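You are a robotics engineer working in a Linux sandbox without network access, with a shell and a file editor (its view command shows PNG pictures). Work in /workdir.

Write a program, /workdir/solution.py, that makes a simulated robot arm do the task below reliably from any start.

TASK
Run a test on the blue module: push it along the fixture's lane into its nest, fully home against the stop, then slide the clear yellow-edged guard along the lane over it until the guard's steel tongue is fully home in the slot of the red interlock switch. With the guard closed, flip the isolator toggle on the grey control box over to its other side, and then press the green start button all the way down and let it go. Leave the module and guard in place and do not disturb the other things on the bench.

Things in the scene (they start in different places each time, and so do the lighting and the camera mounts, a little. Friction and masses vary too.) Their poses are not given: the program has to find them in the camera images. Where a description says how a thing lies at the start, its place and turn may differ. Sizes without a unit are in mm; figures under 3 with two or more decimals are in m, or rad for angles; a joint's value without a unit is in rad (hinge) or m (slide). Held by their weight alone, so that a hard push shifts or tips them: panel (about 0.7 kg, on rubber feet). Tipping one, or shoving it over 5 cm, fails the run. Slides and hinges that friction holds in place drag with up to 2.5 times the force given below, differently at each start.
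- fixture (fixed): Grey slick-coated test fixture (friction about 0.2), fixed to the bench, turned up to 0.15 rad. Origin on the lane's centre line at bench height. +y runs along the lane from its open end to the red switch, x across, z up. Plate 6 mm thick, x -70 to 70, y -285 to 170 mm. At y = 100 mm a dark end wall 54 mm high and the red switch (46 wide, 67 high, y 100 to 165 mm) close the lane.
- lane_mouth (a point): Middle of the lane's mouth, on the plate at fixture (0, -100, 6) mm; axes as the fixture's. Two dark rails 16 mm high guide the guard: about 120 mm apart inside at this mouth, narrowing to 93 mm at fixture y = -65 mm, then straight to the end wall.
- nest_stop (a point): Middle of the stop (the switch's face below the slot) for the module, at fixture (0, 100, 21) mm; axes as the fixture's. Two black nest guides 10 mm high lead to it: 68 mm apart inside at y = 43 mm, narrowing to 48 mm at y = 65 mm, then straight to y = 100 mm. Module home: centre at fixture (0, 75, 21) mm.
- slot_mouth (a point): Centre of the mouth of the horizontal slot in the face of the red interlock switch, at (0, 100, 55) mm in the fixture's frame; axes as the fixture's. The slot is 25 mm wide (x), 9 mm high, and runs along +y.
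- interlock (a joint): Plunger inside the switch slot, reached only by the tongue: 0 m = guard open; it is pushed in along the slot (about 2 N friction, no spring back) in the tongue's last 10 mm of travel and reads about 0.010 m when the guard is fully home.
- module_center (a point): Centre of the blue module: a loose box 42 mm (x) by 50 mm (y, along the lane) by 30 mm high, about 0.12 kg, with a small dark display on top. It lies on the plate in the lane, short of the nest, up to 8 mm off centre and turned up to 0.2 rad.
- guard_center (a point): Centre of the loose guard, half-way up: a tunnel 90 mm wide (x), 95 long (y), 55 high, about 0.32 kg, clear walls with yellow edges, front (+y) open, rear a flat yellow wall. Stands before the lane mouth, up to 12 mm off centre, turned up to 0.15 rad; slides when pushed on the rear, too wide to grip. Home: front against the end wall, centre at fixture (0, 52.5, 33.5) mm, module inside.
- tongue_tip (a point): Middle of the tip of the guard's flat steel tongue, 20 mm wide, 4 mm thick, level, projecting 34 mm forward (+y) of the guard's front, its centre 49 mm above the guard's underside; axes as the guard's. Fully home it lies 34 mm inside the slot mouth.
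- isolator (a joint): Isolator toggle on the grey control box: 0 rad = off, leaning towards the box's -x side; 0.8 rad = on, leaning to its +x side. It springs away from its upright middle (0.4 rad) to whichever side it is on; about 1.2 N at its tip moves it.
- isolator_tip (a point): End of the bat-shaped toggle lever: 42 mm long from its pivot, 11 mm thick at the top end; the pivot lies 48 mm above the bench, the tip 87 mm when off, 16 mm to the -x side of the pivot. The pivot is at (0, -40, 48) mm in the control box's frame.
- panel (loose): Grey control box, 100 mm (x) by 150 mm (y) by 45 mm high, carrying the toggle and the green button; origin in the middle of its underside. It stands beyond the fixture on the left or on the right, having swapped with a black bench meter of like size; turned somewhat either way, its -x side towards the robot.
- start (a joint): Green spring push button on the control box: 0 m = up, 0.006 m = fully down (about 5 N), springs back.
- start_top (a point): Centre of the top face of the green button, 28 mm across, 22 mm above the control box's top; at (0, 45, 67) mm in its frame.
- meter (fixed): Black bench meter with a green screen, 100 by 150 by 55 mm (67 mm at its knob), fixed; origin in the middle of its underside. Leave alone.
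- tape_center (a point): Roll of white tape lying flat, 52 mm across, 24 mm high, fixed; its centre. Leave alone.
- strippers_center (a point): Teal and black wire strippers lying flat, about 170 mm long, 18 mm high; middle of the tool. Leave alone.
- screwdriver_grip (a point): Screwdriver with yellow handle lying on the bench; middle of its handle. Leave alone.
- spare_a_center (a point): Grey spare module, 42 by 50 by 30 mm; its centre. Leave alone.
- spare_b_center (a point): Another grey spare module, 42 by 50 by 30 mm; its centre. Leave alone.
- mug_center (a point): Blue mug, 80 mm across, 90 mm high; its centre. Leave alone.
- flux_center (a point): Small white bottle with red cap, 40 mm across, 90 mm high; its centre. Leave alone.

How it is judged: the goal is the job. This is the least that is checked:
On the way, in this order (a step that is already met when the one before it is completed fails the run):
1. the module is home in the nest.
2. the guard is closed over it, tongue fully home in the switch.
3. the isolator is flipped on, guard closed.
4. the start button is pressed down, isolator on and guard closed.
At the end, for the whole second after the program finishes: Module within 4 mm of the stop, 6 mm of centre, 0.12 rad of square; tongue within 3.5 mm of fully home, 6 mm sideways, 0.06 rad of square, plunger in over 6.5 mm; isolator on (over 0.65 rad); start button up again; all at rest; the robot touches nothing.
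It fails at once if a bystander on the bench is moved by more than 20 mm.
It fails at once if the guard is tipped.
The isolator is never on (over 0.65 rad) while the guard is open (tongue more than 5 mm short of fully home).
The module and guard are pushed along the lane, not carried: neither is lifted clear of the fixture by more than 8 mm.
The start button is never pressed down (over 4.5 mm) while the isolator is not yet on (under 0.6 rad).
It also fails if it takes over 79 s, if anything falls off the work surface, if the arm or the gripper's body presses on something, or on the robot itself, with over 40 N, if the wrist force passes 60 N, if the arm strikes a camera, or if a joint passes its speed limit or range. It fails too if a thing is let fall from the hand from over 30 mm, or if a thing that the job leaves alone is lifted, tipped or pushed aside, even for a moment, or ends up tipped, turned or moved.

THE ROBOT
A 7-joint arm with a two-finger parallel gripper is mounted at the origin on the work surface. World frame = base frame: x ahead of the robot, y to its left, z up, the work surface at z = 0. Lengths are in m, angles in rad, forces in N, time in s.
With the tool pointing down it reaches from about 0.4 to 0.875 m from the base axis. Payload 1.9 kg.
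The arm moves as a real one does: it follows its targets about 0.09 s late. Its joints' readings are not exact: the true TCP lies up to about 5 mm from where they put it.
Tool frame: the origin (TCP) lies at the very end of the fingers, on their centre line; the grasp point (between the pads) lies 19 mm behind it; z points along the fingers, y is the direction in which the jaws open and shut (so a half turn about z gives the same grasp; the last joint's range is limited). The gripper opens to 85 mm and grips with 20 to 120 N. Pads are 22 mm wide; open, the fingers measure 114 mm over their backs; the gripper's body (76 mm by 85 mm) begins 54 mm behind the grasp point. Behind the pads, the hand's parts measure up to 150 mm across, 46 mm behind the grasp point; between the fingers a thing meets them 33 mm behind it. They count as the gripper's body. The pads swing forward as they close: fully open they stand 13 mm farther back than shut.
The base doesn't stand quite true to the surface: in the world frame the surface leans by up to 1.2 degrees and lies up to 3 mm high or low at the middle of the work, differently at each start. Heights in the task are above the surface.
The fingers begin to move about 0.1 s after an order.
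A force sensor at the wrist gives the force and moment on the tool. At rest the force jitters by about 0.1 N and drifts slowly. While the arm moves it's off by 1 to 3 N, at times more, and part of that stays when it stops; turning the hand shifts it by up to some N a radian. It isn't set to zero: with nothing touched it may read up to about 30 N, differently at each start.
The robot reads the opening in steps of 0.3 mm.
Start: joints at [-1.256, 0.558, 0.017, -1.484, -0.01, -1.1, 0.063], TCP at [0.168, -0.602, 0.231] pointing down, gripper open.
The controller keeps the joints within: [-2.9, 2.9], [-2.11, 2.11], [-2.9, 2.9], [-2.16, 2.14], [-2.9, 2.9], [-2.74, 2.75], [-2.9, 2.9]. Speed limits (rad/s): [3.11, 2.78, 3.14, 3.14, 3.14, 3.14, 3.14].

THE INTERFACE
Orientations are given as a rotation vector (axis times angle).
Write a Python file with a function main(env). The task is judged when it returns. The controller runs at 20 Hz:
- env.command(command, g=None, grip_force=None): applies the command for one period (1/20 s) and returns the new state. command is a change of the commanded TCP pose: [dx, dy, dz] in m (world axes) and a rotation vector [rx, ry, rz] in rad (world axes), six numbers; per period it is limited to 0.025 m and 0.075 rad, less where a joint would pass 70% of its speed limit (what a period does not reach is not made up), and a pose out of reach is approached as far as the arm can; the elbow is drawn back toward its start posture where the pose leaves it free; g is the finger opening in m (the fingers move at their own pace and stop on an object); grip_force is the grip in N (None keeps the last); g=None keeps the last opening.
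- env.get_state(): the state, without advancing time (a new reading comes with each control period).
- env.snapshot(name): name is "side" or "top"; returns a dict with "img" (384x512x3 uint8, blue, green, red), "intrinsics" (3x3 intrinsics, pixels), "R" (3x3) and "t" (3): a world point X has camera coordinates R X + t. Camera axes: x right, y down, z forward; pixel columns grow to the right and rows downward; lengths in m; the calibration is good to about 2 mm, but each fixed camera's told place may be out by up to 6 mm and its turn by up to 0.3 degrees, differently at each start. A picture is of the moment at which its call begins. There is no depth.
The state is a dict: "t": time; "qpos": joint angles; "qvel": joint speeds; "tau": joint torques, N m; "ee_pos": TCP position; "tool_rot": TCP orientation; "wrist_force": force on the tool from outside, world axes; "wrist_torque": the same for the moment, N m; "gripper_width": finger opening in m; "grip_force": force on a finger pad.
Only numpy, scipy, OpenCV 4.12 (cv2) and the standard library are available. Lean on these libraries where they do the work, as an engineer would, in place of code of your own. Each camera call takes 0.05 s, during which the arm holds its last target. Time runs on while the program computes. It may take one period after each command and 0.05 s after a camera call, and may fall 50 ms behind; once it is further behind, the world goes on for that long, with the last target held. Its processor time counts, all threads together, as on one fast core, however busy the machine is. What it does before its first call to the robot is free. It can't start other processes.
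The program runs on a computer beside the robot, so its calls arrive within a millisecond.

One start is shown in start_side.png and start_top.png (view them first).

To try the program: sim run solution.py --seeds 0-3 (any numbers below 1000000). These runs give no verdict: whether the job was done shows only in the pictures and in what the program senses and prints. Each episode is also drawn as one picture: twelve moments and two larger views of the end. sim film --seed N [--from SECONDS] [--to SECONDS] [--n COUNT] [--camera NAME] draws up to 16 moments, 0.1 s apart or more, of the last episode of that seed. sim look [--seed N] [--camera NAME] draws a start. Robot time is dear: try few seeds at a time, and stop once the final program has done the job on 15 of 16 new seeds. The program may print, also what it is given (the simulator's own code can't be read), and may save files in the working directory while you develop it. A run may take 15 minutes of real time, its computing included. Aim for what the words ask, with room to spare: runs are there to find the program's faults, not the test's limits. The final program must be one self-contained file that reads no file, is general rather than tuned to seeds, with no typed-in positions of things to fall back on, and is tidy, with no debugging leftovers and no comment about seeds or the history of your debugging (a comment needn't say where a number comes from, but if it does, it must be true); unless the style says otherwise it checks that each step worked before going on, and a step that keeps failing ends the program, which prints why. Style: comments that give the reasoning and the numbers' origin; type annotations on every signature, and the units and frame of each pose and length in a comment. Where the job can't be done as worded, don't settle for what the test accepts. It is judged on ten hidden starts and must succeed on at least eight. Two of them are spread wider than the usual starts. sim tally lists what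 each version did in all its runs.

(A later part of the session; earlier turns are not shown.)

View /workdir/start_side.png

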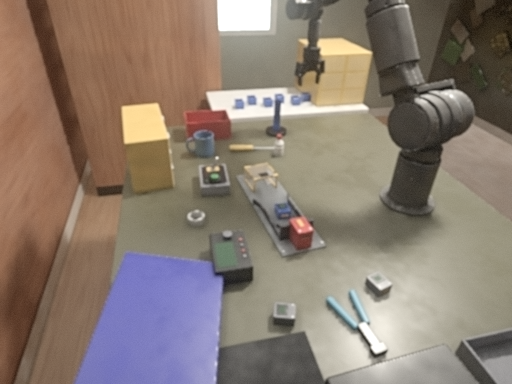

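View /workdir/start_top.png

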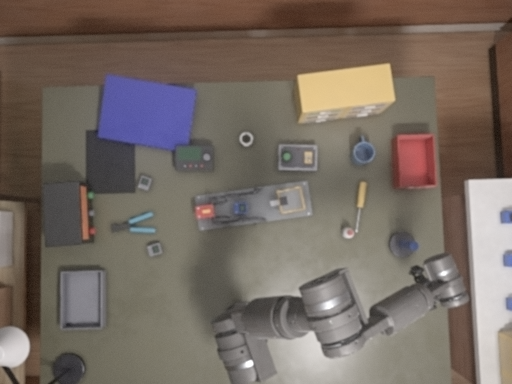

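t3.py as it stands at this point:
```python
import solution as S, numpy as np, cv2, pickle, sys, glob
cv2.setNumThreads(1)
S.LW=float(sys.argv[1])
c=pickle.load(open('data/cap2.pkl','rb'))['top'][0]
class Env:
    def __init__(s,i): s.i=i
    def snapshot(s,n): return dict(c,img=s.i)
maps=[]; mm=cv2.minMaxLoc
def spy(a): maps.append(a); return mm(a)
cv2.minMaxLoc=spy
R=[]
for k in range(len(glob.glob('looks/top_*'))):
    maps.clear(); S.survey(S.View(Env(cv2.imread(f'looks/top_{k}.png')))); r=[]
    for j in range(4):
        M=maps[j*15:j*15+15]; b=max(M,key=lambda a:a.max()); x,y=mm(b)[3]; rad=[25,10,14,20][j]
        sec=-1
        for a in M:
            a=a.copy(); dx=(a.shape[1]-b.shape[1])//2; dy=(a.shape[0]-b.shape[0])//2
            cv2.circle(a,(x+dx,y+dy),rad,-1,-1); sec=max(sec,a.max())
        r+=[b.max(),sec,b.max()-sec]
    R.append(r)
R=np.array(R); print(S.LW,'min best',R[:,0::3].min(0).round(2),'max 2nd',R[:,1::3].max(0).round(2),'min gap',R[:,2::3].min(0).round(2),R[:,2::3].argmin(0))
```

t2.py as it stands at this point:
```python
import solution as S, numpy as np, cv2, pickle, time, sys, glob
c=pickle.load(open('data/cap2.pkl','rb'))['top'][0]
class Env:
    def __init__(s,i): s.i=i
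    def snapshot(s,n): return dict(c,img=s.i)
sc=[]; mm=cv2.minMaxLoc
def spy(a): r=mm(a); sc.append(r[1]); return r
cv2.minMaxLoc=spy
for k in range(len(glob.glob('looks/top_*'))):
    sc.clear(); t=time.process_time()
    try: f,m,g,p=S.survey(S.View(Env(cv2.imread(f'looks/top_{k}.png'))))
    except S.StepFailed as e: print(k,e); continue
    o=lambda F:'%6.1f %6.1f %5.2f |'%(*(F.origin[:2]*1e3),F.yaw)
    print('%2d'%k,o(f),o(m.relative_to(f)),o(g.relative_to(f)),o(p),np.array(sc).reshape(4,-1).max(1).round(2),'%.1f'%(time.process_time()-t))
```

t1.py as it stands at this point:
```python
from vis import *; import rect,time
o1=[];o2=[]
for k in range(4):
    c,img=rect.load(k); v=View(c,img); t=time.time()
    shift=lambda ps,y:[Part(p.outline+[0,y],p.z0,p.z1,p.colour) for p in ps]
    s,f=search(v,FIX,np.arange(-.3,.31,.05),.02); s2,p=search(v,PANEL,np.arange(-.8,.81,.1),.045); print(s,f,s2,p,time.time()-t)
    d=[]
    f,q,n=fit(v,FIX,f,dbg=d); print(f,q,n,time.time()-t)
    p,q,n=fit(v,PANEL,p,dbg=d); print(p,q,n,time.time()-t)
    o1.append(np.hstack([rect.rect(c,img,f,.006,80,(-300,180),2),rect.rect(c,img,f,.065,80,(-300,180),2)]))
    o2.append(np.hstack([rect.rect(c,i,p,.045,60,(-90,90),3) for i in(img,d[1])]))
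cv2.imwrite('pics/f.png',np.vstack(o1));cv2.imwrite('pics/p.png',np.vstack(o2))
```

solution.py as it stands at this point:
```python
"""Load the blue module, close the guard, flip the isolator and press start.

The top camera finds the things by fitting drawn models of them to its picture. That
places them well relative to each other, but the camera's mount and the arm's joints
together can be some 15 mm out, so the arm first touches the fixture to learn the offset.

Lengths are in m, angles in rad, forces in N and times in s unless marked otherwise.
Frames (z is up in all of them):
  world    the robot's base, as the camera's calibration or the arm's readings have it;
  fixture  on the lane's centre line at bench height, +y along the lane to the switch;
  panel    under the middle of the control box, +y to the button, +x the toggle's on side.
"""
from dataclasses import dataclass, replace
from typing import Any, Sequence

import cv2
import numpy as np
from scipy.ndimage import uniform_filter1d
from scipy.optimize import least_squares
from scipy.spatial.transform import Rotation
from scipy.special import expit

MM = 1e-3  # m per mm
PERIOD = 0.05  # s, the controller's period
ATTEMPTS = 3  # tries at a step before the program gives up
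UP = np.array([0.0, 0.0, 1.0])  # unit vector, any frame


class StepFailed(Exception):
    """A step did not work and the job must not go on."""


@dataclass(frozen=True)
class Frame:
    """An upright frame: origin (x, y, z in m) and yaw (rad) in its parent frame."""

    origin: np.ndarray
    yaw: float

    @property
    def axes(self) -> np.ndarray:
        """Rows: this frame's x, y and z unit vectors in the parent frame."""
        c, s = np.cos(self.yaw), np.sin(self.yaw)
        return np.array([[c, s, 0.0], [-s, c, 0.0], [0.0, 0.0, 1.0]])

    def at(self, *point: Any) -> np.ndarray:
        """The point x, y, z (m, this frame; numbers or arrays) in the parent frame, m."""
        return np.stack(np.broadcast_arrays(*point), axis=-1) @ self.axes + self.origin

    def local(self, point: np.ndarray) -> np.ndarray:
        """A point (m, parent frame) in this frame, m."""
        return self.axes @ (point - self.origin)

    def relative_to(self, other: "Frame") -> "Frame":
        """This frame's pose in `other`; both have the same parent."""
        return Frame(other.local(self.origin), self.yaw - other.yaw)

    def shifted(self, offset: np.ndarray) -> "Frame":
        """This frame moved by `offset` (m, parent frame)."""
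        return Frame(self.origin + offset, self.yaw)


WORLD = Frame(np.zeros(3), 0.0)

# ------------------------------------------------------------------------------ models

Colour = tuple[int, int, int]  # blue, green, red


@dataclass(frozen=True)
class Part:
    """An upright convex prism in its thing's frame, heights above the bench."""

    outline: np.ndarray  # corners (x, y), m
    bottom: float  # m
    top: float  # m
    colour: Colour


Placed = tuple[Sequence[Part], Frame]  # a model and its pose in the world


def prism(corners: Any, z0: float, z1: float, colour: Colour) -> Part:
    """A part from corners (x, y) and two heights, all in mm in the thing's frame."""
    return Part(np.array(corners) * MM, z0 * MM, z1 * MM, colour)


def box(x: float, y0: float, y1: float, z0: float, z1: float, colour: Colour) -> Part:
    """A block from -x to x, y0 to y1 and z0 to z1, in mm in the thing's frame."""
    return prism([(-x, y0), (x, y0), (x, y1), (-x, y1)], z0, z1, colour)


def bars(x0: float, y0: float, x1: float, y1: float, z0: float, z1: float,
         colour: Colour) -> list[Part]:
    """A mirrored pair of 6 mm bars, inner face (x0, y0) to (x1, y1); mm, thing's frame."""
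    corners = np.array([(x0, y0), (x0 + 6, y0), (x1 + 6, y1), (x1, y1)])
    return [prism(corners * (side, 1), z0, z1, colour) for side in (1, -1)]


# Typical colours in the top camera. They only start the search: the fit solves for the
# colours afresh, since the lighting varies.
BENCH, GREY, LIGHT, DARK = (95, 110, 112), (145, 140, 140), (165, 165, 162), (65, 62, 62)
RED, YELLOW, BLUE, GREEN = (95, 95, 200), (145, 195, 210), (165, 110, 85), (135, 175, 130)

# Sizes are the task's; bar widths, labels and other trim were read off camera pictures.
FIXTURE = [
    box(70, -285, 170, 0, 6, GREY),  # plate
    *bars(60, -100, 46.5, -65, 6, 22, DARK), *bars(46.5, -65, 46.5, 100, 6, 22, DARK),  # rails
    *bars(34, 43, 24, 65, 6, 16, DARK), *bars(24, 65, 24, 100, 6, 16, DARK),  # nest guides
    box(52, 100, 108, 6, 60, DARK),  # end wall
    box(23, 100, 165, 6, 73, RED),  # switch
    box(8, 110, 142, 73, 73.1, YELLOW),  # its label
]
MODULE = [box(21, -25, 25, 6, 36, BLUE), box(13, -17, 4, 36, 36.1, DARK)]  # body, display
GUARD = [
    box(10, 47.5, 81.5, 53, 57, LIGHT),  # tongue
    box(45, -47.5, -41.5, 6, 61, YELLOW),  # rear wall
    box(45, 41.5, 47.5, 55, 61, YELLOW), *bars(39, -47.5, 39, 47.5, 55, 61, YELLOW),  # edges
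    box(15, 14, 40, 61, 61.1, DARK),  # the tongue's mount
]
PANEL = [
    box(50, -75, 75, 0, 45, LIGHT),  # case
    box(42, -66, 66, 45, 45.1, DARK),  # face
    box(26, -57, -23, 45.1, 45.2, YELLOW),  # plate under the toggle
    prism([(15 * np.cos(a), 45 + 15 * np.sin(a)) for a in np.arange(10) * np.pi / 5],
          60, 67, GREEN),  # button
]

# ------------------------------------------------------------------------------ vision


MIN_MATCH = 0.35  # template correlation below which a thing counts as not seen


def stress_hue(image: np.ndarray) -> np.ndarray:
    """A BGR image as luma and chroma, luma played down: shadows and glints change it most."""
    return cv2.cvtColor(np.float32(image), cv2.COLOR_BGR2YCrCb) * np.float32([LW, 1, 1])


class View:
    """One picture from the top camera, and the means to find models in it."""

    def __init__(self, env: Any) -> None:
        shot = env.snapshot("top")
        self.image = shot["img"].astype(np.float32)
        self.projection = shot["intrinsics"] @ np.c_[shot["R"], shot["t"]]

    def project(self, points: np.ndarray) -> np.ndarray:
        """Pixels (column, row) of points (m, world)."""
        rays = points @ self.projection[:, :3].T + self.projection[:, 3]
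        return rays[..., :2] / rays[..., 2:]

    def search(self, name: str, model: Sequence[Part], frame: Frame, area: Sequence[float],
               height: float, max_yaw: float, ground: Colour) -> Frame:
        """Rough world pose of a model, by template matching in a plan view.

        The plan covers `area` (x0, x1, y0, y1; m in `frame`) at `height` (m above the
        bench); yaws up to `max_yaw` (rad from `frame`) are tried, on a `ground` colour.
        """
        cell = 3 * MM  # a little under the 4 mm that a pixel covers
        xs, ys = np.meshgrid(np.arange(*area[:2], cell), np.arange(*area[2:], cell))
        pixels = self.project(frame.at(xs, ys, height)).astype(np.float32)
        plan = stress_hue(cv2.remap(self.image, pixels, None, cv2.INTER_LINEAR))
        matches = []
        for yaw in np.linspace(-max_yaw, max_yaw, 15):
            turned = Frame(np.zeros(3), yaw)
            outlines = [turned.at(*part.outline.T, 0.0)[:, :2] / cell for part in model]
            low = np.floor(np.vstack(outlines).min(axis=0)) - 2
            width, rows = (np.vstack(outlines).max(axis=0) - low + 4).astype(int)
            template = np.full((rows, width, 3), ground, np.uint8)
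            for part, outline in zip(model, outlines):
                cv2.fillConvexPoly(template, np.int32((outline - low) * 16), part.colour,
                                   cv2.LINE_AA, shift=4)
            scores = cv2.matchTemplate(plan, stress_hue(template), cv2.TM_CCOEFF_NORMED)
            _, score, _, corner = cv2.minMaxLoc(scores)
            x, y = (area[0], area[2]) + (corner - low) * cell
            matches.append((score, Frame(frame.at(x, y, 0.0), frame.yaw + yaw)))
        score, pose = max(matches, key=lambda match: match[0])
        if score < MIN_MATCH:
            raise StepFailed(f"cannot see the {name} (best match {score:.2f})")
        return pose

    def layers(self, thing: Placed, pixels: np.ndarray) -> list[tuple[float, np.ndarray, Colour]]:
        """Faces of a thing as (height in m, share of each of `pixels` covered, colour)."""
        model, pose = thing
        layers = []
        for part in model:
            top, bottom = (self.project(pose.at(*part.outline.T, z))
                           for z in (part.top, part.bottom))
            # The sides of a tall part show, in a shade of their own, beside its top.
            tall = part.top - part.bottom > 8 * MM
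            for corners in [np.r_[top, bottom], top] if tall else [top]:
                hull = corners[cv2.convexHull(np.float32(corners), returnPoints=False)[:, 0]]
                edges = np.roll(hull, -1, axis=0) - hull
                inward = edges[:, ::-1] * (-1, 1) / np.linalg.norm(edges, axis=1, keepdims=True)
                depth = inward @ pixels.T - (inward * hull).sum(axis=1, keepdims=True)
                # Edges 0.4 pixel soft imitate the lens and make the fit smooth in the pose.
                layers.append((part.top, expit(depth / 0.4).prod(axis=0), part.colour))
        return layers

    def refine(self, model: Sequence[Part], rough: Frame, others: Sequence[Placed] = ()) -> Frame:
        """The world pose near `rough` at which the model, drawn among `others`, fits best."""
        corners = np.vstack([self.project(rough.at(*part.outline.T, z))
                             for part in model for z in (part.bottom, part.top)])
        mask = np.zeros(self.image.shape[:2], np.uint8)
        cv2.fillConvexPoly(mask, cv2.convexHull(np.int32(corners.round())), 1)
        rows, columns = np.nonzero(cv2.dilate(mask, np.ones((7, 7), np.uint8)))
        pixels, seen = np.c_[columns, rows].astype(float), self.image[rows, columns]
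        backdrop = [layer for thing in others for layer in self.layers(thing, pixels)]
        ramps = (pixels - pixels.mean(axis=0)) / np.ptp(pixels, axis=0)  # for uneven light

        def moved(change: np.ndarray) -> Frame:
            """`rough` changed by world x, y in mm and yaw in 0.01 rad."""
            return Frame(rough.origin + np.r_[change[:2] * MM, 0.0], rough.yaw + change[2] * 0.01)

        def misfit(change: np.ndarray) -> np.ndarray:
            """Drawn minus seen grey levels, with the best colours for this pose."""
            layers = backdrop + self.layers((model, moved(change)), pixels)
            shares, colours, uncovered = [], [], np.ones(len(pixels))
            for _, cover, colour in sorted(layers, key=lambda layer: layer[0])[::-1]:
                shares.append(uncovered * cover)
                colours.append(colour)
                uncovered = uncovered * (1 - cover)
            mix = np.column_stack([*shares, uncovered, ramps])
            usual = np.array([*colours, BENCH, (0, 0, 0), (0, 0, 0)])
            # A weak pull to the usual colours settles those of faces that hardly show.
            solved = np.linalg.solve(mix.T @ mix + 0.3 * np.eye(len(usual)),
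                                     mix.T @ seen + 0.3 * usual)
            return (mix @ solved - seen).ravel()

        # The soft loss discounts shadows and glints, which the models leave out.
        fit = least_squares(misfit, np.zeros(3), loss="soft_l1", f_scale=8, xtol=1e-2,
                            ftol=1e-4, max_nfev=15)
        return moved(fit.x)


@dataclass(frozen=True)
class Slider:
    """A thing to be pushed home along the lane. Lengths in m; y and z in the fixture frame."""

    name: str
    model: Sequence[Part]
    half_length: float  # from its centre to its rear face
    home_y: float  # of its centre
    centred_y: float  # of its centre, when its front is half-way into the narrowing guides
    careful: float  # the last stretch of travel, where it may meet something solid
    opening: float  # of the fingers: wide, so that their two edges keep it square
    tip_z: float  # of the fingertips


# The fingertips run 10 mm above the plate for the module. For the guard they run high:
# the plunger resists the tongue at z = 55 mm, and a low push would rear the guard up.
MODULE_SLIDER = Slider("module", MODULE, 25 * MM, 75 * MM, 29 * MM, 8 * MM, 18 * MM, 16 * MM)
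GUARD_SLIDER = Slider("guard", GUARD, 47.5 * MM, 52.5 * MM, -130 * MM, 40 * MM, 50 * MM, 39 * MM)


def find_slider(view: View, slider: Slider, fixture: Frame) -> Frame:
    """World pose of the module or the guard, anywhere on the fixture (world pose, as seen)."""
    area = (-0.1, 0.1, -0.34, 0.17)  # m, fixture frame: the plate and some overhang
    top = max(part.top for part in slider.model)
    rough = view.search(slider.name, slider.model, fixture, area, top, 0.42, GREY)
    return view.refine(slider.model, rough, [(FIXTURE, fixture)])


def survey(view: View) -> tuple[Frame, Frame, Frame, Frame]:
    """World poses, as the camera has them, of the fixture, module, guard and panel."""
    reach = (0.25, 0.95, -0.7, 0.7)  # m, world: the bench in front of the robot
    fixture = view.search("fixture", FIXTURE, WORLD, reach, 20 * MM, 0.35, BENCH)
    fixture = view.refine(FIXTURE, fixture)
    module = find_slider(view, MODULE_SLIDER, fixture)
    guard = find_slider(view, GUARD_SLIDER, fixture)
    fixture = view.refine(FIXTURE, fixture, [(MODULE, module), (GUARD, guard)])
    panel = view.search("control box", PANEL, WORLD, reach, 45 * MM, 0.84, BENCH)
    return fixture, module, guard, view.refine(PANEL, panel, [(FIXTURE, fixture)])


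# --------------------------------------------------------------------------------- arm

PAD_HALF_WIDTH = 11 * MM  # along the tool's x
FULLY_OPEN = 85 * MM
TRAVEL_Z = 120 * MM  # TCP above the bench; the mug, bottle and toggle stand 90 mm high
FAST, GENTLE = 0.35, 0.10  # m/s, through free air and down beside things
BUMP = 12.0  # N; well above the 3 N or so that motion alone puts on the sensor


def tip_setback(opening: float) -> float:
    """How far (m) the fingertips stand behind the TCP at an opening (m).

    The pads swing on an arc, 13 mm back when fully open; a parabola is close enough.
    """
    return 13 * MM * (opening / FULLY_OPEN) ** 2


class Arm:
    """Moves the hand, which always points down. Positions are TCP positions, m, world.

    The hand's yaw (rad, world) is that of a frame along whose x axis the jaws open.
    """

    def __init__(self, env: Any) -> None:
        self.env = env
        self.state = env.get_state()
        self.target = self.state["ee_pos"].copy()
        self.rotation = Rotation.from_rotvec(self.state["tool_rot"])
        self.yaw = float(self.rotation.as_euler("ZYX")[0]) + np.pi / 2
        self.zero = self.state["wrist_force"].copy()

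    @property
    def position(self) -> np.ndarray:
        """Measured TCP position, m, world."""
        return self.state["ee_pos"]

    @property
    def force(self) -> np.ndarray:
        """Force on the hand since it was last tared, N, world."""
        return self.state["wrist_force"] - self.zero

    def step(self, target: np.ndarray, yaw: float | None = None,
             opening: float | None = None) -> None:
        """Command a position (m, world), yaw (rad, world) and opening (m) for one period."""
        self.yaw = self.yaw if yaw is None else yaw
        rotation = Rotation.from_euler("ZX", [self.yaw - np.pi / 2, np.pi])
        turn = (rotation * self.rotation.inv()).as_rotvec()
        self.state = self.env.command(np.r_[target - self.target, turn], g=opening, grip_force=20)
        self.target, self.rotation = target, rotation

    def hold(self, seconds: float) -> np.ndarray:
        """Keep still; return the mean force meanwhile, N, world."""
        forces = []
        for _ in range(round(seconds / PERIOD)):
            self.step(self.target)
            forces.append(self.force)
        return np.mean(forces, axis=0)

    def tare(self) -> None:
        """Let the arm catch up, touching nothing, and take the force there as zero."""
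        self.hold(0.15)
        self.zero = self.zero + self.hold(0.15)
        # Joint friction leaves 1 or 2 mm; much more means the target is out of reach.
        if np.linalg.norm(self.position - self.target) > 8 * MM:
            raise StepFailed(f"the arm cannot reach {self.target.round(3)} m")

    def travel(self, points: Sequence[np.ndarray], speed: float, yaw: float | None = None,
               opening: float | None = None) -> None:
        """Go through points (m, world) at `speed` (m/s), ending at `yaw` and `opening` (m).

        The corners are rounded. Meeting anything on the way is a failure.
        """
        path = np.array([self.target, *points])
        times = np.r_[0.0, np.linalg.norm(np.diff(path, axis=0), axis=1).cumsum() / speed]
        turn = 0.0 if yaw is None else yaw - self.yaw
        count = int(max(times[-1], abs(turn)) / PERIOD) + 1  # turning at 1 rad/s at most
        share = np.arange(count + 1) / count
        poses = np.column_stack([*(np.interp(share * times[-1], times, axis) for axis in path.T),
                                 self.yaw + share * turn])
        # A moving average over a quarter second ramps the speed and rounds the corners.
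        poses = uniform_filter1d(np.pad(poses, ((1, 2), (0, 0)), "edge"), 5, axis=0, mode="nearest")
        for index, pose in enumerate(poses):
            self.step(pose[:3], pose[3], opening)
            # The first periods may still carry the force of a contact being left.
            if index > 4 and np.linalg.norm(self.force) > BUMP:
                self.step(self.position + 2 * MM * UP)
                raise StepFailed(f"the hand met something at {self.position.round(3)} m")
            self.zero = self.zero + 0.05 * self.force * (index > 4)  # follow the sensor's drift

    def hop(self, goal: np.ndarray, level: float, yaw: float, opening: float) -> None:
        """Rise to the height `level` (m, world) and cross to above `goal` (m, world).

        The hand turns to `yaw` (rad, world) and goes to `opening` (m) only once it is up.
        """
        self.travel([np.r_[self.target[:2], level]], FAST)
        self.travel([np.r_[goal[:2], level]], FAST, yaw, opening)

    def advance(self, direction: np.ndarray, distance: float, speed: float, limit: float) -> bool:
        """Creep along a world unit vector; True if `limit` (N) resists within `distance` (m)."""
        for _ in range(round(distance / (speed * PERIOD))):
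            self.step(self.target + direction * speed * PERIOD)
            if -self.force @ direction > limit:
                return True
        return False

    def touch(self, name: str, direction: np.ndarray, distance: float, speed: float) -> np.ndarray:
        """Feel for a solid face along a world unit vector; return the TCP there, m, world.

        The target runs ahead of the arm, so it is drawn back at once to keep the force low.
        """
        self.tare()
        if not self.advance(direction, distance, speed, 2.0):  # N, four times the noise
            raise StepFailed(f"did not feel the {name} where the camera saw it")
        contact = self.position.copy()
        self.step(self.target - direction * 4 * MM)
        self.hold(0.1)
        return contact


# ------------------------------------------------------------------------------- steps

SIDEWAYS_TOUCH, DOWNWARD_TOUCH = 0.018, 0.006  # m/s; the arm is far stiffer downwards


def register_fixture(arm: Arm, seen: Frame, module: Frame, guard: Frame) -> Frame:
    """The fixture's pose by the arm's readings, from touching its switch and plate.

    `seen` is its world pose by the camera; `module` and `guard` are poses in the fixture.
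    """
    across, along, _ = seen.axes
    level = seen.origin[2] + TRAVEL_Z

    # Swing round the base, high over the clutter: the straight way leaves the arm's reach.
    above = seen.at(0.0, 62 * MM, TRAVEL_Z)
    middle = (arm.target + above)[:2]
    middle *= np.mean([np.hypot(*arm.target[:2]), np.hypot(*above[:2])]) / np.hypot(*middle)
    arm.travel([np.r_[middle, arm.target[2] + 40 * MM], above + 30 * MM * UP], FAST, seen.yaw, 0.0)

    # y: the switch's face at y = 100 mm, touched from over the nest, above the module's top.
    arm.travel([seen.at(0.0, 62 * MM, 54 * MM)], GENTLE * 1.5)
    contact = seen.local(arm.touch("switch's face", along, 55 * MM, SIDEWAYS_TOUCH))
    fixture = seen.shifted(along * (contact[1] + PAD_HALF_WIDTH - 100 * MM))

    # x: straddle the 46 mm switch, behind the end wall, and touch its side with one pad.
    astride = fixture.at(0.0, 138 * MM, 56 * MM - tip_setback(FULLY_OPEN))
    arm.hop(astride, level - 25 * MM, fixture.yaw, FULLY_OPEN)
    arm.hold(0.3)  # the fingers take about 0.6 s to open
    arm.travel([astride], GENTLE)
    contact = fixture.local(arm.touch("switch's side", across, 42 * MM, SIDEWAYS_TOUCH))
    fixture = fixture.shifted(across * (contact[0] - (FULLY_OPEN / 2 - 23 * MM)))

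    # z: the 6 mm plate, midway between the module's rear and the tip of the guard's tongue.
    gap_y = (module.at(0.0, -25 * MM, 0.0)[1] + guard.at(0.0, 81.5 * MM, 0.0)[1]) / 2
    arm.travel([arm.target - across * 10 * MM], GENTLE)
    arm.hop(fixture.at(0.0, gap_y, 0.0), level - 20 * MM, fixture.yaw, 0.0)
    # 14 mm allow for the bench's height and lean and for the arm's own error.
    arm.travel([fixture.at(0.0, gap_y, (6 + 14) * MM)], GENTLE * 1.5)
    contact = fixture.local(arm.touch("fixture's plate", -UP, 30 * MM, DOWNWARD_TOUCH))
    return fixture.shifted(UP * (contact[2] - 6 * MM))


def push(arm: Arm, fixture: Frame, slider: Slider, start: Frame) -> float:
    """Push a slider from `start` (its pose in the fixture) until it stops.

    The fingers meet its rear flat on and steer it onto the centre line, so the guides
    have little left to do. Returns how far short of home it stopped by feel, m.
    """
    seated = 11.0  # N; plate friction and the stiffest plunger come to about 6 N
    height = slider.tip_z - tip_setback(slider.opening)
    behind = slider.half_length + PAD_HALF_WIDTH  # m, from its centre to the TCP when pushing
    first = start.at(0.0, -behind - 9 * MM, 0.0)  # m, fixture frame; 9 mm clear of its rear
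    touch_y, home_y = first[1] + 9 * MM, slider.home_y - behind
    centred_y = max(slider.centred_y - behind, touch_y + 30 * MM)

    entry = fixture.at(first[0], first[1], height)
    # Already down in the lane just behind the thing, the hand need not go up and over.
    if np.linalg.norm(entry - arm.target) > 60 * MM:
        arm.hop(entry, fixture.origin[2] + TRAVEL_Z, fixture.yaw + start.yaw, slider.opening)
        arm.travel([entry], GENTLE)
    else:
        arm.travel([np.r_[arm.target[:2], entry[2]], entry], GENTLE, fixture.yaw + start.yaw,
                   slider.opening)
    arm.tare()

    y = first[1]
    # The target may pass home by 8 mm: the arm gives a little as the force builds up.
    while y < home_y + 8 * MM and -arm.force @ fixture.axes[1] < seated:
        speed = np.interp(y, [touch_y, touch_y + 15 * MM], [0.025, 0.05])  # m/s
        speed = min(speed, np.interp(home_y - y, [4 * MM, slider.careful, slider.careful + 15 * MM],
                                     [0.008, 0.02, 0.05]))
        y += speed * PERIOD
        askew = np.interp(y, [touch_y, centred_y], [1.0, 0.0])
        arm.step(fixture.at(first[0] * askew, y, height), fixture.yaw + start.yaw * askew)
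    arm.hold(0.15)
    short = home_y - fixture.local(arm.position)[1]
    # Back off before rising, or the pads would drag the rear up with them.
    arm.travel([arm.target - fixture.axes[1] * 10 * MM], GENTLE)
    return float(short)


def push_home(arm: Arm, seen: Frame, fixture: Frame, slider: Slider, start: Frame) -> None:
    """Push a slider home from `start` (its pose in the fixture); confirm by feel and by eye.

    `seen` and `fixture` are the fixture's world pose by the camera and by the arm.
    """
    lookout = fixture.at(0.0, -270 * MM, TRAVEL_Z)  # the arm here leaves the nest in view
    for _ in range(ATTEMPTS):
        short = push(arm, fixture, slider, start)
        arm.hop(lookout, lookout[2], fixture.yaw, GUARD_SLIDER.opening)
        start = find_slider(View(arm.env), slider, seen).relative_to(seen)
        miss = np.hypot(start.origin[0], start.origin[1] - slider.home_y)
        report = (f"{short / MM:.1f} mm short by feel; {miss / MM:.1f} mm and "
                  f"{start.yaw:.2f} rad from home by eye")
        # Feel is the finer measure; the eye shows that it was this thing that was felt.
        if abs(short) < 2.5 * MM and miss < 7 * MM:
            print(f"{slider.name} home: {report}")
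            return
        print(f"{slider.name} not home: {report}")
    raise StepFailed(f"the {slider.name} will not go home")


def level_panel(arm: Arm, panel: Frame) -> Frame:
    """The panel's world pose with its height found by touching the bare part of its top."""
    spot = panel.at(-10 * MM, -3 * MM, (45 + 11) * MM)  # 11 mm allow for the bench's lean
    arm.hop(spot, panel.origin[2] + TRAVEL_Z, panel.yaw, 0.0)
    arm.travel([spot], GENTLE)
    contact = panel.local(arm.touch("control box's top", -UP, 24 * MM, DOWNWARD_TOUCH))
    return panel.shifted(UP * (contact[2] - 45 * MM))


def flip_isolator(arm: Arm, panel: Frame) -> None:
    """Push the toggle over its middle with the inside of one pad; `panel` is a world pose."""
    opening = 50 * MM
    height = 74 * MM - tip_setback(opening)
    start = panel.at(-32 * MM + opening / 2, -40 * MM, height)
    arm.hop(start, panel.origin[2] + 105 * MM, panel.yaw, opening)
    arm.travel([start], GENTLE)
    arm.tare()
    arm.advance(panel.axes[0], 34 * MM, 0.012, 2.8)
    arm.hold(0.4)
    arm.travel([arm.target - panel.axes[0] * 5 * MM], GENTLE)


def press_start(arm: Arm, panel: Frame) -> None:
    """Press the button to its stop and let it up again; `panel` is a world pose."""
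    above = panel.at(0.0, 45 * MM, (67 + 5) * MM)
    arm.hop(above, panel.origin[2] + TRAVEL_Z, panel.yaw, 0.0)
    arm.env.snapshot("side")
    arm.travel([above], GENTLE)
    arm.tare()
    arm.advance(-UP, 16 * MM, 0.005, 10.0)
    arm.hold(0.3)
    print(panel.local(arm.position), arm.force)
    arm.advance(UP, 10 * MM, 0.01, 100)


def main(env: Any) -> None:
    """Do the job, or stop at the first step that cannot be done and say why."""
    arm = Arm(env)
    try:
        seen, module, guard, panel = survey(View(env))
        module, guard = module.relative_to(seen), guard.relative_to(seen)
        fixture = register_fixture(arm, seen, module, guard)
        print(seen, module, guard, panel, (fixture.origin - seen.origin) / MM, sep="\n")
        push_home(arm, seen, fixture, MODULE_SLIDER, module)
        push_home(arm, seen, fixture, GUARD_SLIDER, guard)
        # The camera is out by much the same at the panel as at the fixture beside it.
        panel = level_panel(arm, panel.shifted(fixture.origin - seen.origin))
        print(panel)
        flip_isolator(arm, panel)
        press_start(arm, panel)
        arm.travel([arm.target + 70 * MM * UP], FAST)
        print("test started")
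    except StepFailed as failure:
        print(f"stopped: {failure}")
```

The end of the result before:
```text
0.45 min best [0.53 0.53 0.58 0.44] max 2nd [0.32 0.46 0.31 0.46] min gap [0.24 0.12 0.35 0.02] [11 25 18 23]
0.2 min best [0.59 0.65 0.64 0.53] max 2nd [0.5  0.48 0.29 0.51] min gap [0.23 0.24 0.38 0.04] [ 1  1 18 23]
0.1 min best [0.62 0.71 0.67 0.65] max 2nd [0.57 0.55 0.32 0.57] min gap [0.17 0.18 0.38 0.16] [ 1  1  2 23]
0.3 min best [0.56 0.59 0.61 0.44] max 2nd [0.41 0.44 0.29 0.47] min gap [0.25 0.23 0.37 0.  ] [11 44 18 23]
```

```bash
cd /workdir; sed -i 's/\[LW, 1, 1\]/[0.15, 1, 1]/' solution.py; cat > t4.py <<'E'
import solution as S, numpy as np, cv2, pickle, sys, glob
c=pickle.load(open('data/cap2.pkl','rb'))['top'][0]
class Env:
    def __init__(s,i): s.i=i
    def snapshot(s,n): return dict(c,img=s.i)
P=[];M=[];G=[];F=[]
def flat(v,f,xr,y0,y1,z,s):
    Y,X=np.meshgrid(np.arange(y1,y0,-1/s)/1e3,np.arange(xr,-xr,-1/s)/1e3)
    return cv2.remap(v.image,v.project(f.at(X,Y,z)).astype('f4'),None,cv2.INTER_CUBIC)
for k in range(60):
    v=S.View(Env(cv2.imread(f'looks/top_{k}.png'))); f,m,g,p=S.survey(v)
    P.append(flat(v,p,60,-90,90,.045,1));M.append(flat(v,m,45,-45,45,.036,1));G.append(flat(v,g,60,-90,90,.061,1));F.append(flat(v,f,80,-290,190,.02,1))
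grid=lambda L,n:np.vstack([np.hstack(L[i:i+n]) for i in range(0,60,n)])
cv2.imwrite('pics/p.png',np.vstack([grid(P,10),grid(M,20)]))
A=[np.mean(L,0) for L in(P,M,G,F)]
big=[cv2.resize(a,None,fx=4,fy=4,interpolation=cv2.INTER_CUBIC) for a in A]
o=np.zeros((1120,1920,3));o[:480,:720]=big[0];o[:360,720:1080]=big[1];o[:480,1080:1800]=big[2];o[480:]=big[3];cv2.imwrite('pics/f.png',o)
p,m,g,f=A
print('panel rim',p[14,90],'face',p[75,90],'yel',p[42,130],'green',p[57,45],'bench',p[2,90],'blue',m[45,30],'disp',m[45,52],'gy',g[18,90],'mount',g[60,62],'tongue',g[60,25],'plate',f[80,270],'red',f[80,32],'rail',f[31,200],'label',f[78,60])
E
python3 t4.py
```

View /workdir/pics/p.png

View /workdir/pics/f.png

```text
panel rim [141.83377 143.37119 144.63298] face [99.23135 95.67054 95.78631] yel [159.85419 195.95654 208.3968 ] green [134.6705  169.09692 128.93575] bench [86.52351  95.464836 98.27581 ] blue [175.5896   124.146774 109.79479 ] disp [100.26338   91.52341   80.921036] gy [159.1478  181.41798 189.78644] mount [90.00904  89.316414 90.29849 ] tongue [178.2761  176.30511 177.96455] plate [149.77676 146.74551 146.53075] red [106.880684 111.44432  197.15747 ] rail [94.57958 91.41451 91.29697] label [155.7621  195.58847 245.09915]
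[ WARN:0@46.619] global loadsave.cpp:1063 imwrite_ Unsupported depth image for selected encoder is fallbacked to CV_8U.
```

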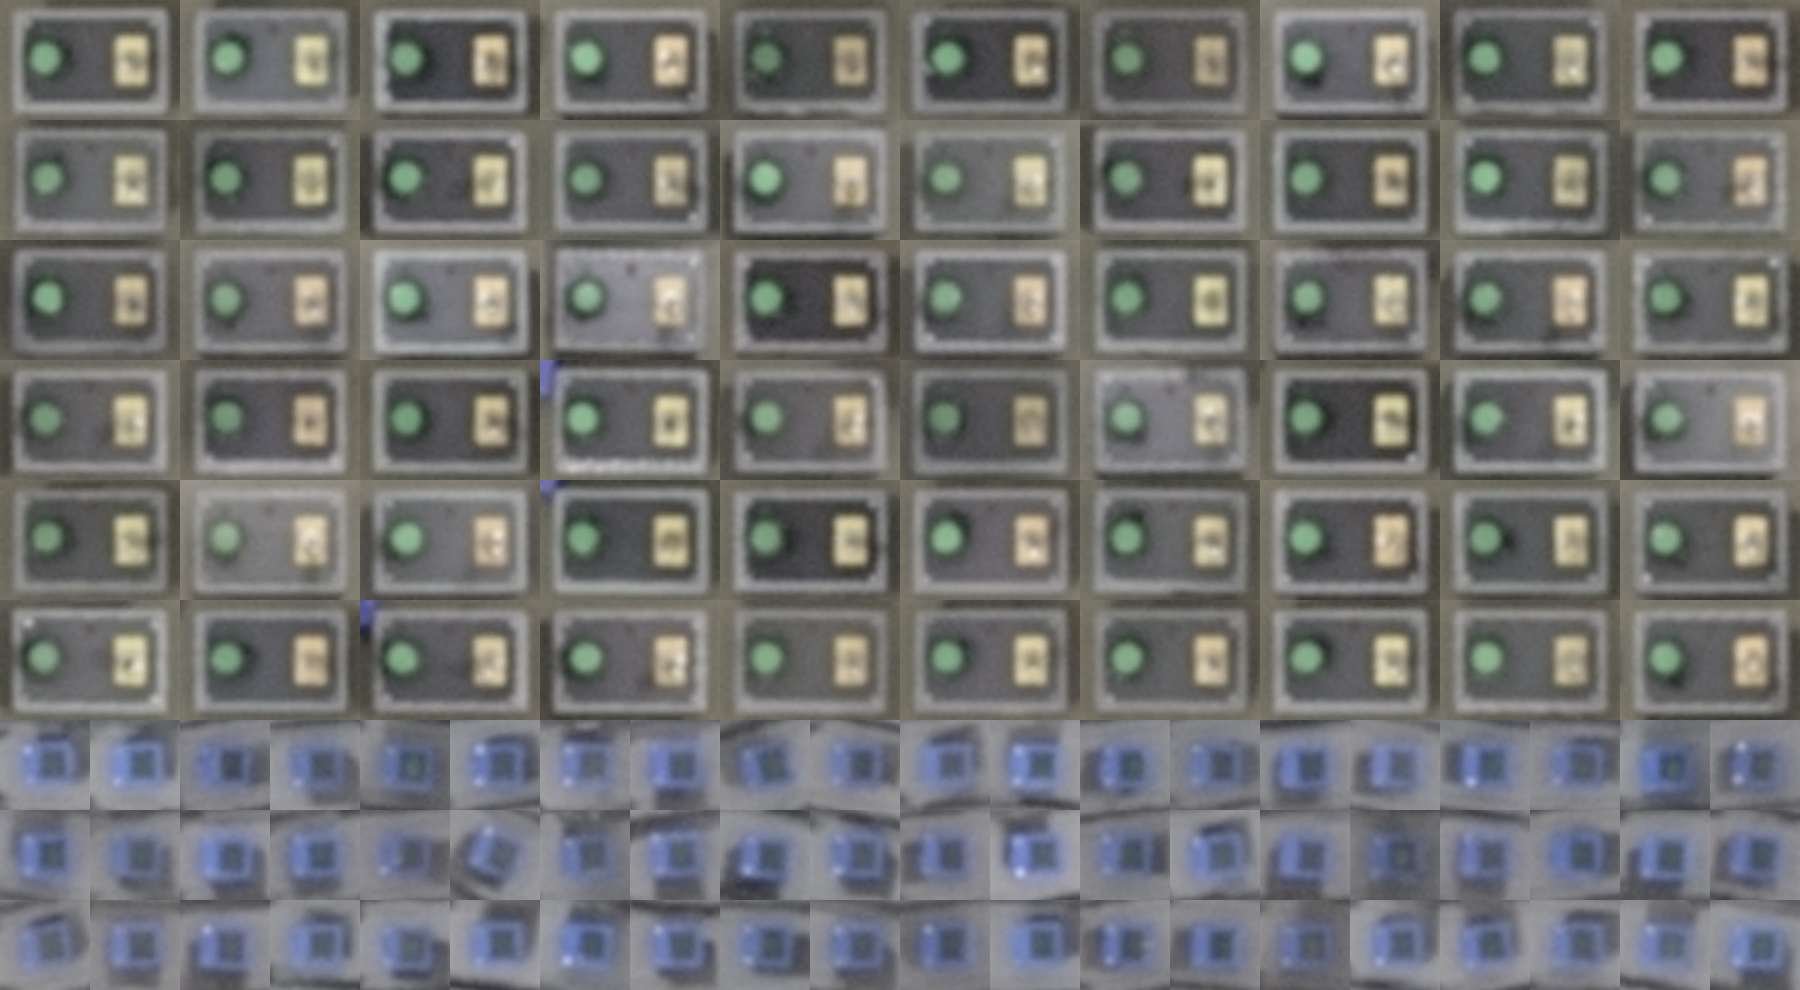

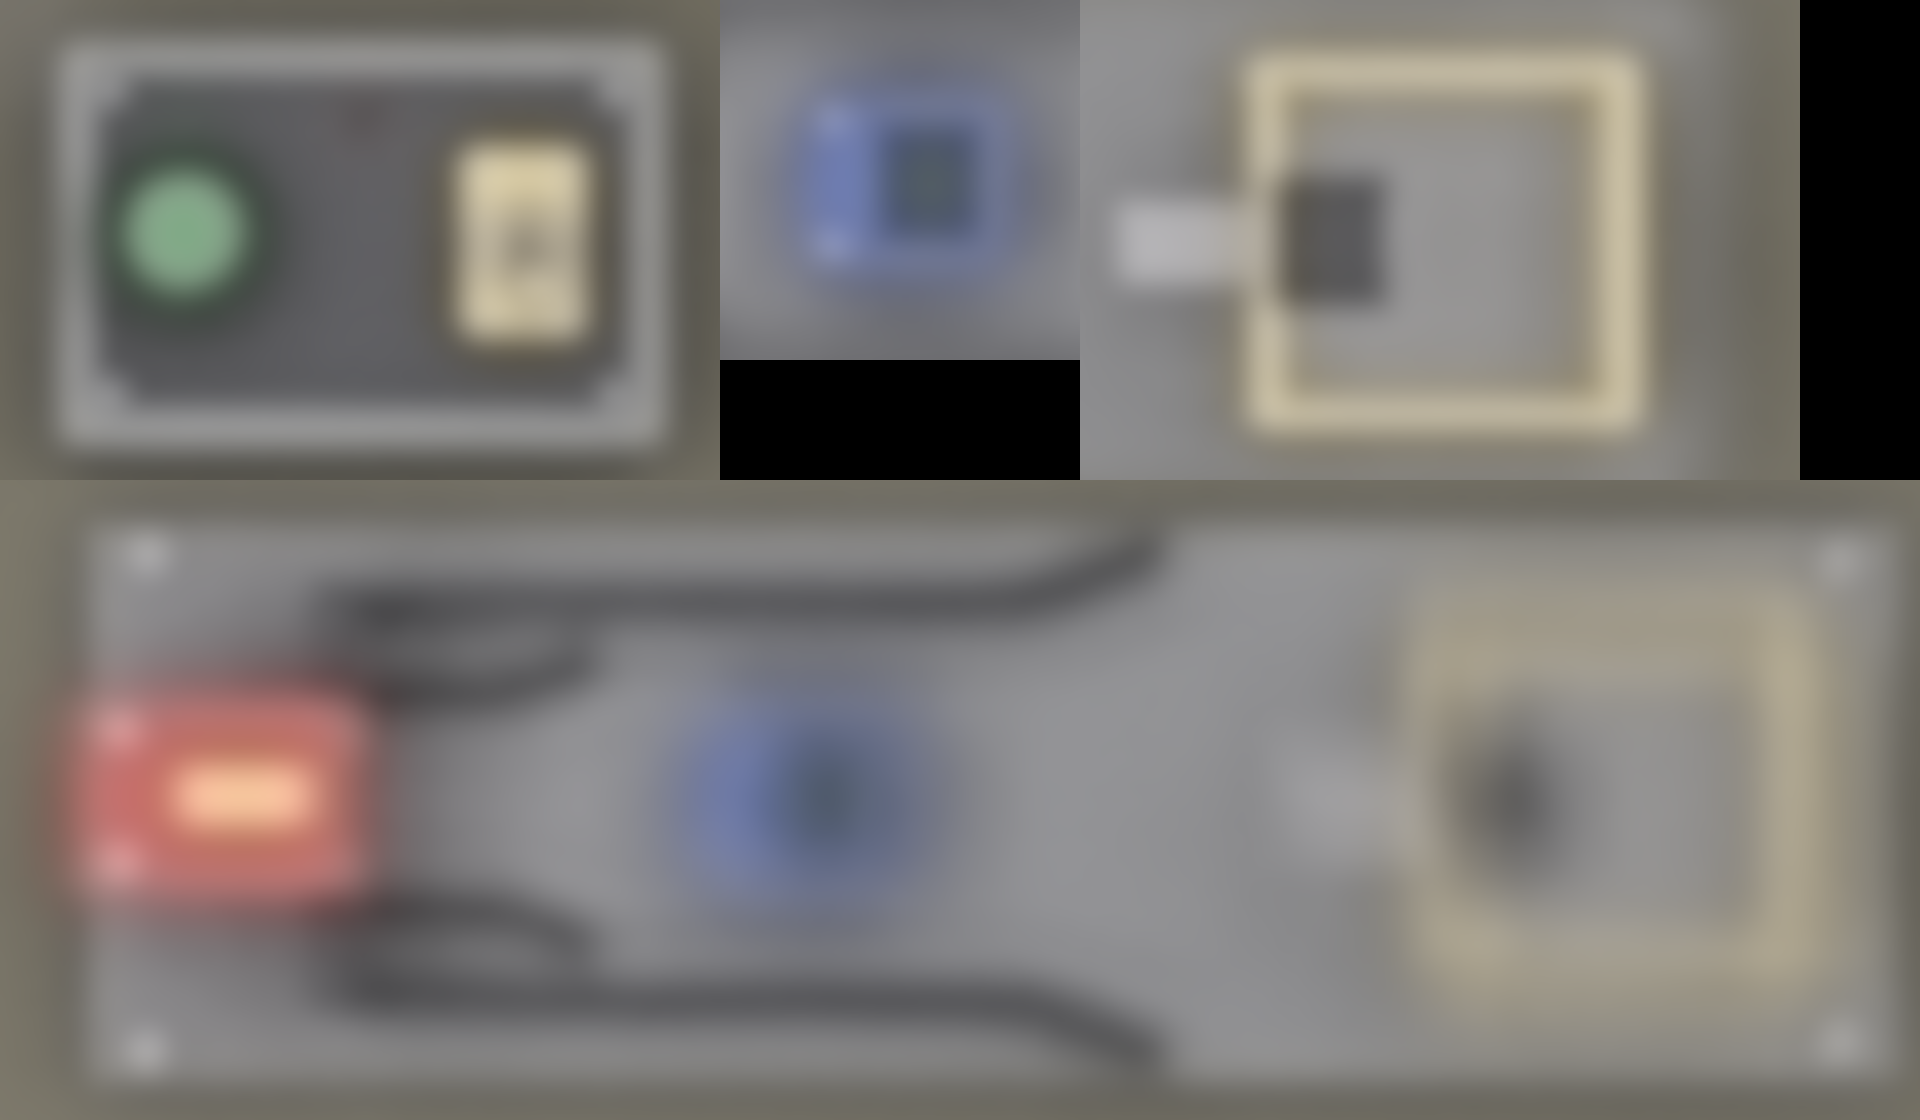

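```bash
cd /workdir; python3 - <<'E'
s=open('solution.py').read()
s=s.replace('''(95, 110, 112), (145, 140, 140), (165, 165, 162), (65, 62, 62)''','''(92, 106, 108), (148, 145, 145), (158, 158, 158), (90, 87, 87)''')
s=s.replace('''(95, 95, 200), (145, 195, 210), (165, 110, 85), (135, 175, 130)''','''(100, 103, 200), (150, 195, 208), (175, 120, 100), (133, 172, 126)''')
s=s.replace('''            scores = cv2.matchTemplate(plan, stress_hue(template), cv2.TM_CCOEFF_NORMED)
''','''            blurred = cv2.GaussianBlur(stress_hue(template), (0, 0), 1.0)  # as the lens does
            scores = cv2.matchTemplate(plan, blurred, cv2.TM_CCOEFF_NORMED)
''').replace("[0.15, 1, 1]","[0.12, 1, 1]")
s=s.replace('''    tip_z: float  # of the fingertips
''','''    tip_z: float  # of the fingertips
    standoff: float  # from its rear to the fingers as they come down
    yaw_seen: bool  # whether it is large enough in the picture to tell its turn
''')
s=s.replace('''MODULE_SLIDER = Slider("module", MODULE, 25 * MM, 75 * MM, 29 * MM, 8 * MM, 18 * MM, 16 * MM)
GUARD_SLIDER = Slider("guard", GUARD, 47.5 * MM, 52.5 * MM, -130 * MM, 40 * MM, 50 * MM, 39 * MM)
''','''# The guard is approached closely, since the bottle may stand just behind the plate.
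MODULE_SLIDER = Slider("module", MODULE, half_length=25 * MM, home_y=75 * MM, centred_y=29 * MM,
                       careful=10 * MM, opening=18 * MM, tip_z=16 * MM, standoff=15 * MM,
                       yaw_seen=False)
GUARD_SLIDER = Slider("guard", GUARD, half_length=47.5 * MM, home_y=52.5 * MM,
                      centred_y=-130 * MM, careful=40 * MM, opening=50 * MM, tip_z=39 * MM,
                      standoff=9 * MM, yaw_seen=True)
''')
s=s.replace('''    return view.refine(slider.model, rough, [(FIXTURE, fixture)])
''','''    pose = view.refine(slider.model, rough, [(FIXTURE, fixture)])
    return pose if slider.yaw_seen else Frame(pose.origin, fixture.yaw)
''')
s=s.replace('''-behind - 9 * MM, 0.0)  # m, fixture frame; 9 mm clear of its rear''','''-behind - slider.standoff, 0.0)  # m, fixture frame''').replace("first[1] + 9 * MM","first[1] + slider.standoff").replace("dataclass, replace","dataclass")
open('solution.py','w').write(s)
E
export OMP_NUM_THREADS=1 OPENBLAS_NUM_THREADS=1; python3 t3.py 0
cat > devtail.py <<'E'

_main=main
def main(env):
    import pickle,os
    class Spy:
        log=[];shots=[]
        def get_state(s): return env.get_state()
        def snapshot(s,n):
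            r=env.snapshot(n); s.shots.append((n,len(s.log),r)); return r
        def command(s,c,g=None,grip_force=None):
            r=env.command(c,g=g,grip_force=grip_force); s.log.append((np.array(c),r)); return r
    e=Spy()
    try: _main(e)
    finally:
        e.snapshot('side'); e.snapshot('top')
        k='%06d'%(abs(e.log[0][1]['wrist_force'][0])*1e4); print('log',k)
        pickle.dump((e.log,e.shots),open(f'data/log{k}.pkl','wb'))
E
cat solution.py devtail.py > dev.py; sim run dev.py --seeds 0
```

```text
0.0 min best [0.64 0.81 0.75 0.68] max 2nd [0.57 0.62 0.38 0.6 ] min gap [0.2  0.19 0.41 0.19] [44  1 26 23]
seed 0: ran (34.52 s, 0.77 s of it while the program computed)
  peaks (forces smoothed over 0.04 s; joint_speed as a share of its limit): {'wrist_N': 14.44, 'joint_speed': 0.26}
  printed:
    Frame(origin=array([0.49870195, 0.09671821, 0.        ]), yaw=np.float64(-0.14763140507072253))
    Frame(origin=array([ 0.00268355, -0.00039251,  0.        ]), yaw=np.float64(0.0003670458966014978))
    Frame(origin=array([-6.53577057e-05, -2.03647590e-01,  0.00000000e+00]), yaw=np.float64(-0.15323575105197473))
    Frame(origin=array([ 0.65324402, -0.09350269,  0.        ]), yaw=np.float64(-0.012646318506591259))
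    [-3.47086448 -5.53012132  5.19393321]
    module home: -0.4 mm short by feel; 3.6 mm and 0.00 rad from home by eye
    stopped: cannot see the guard (best match 0.30)
    log 035205
seed 0 drawn, picture: /workdir/pics/film_6_0.png
1 run
```

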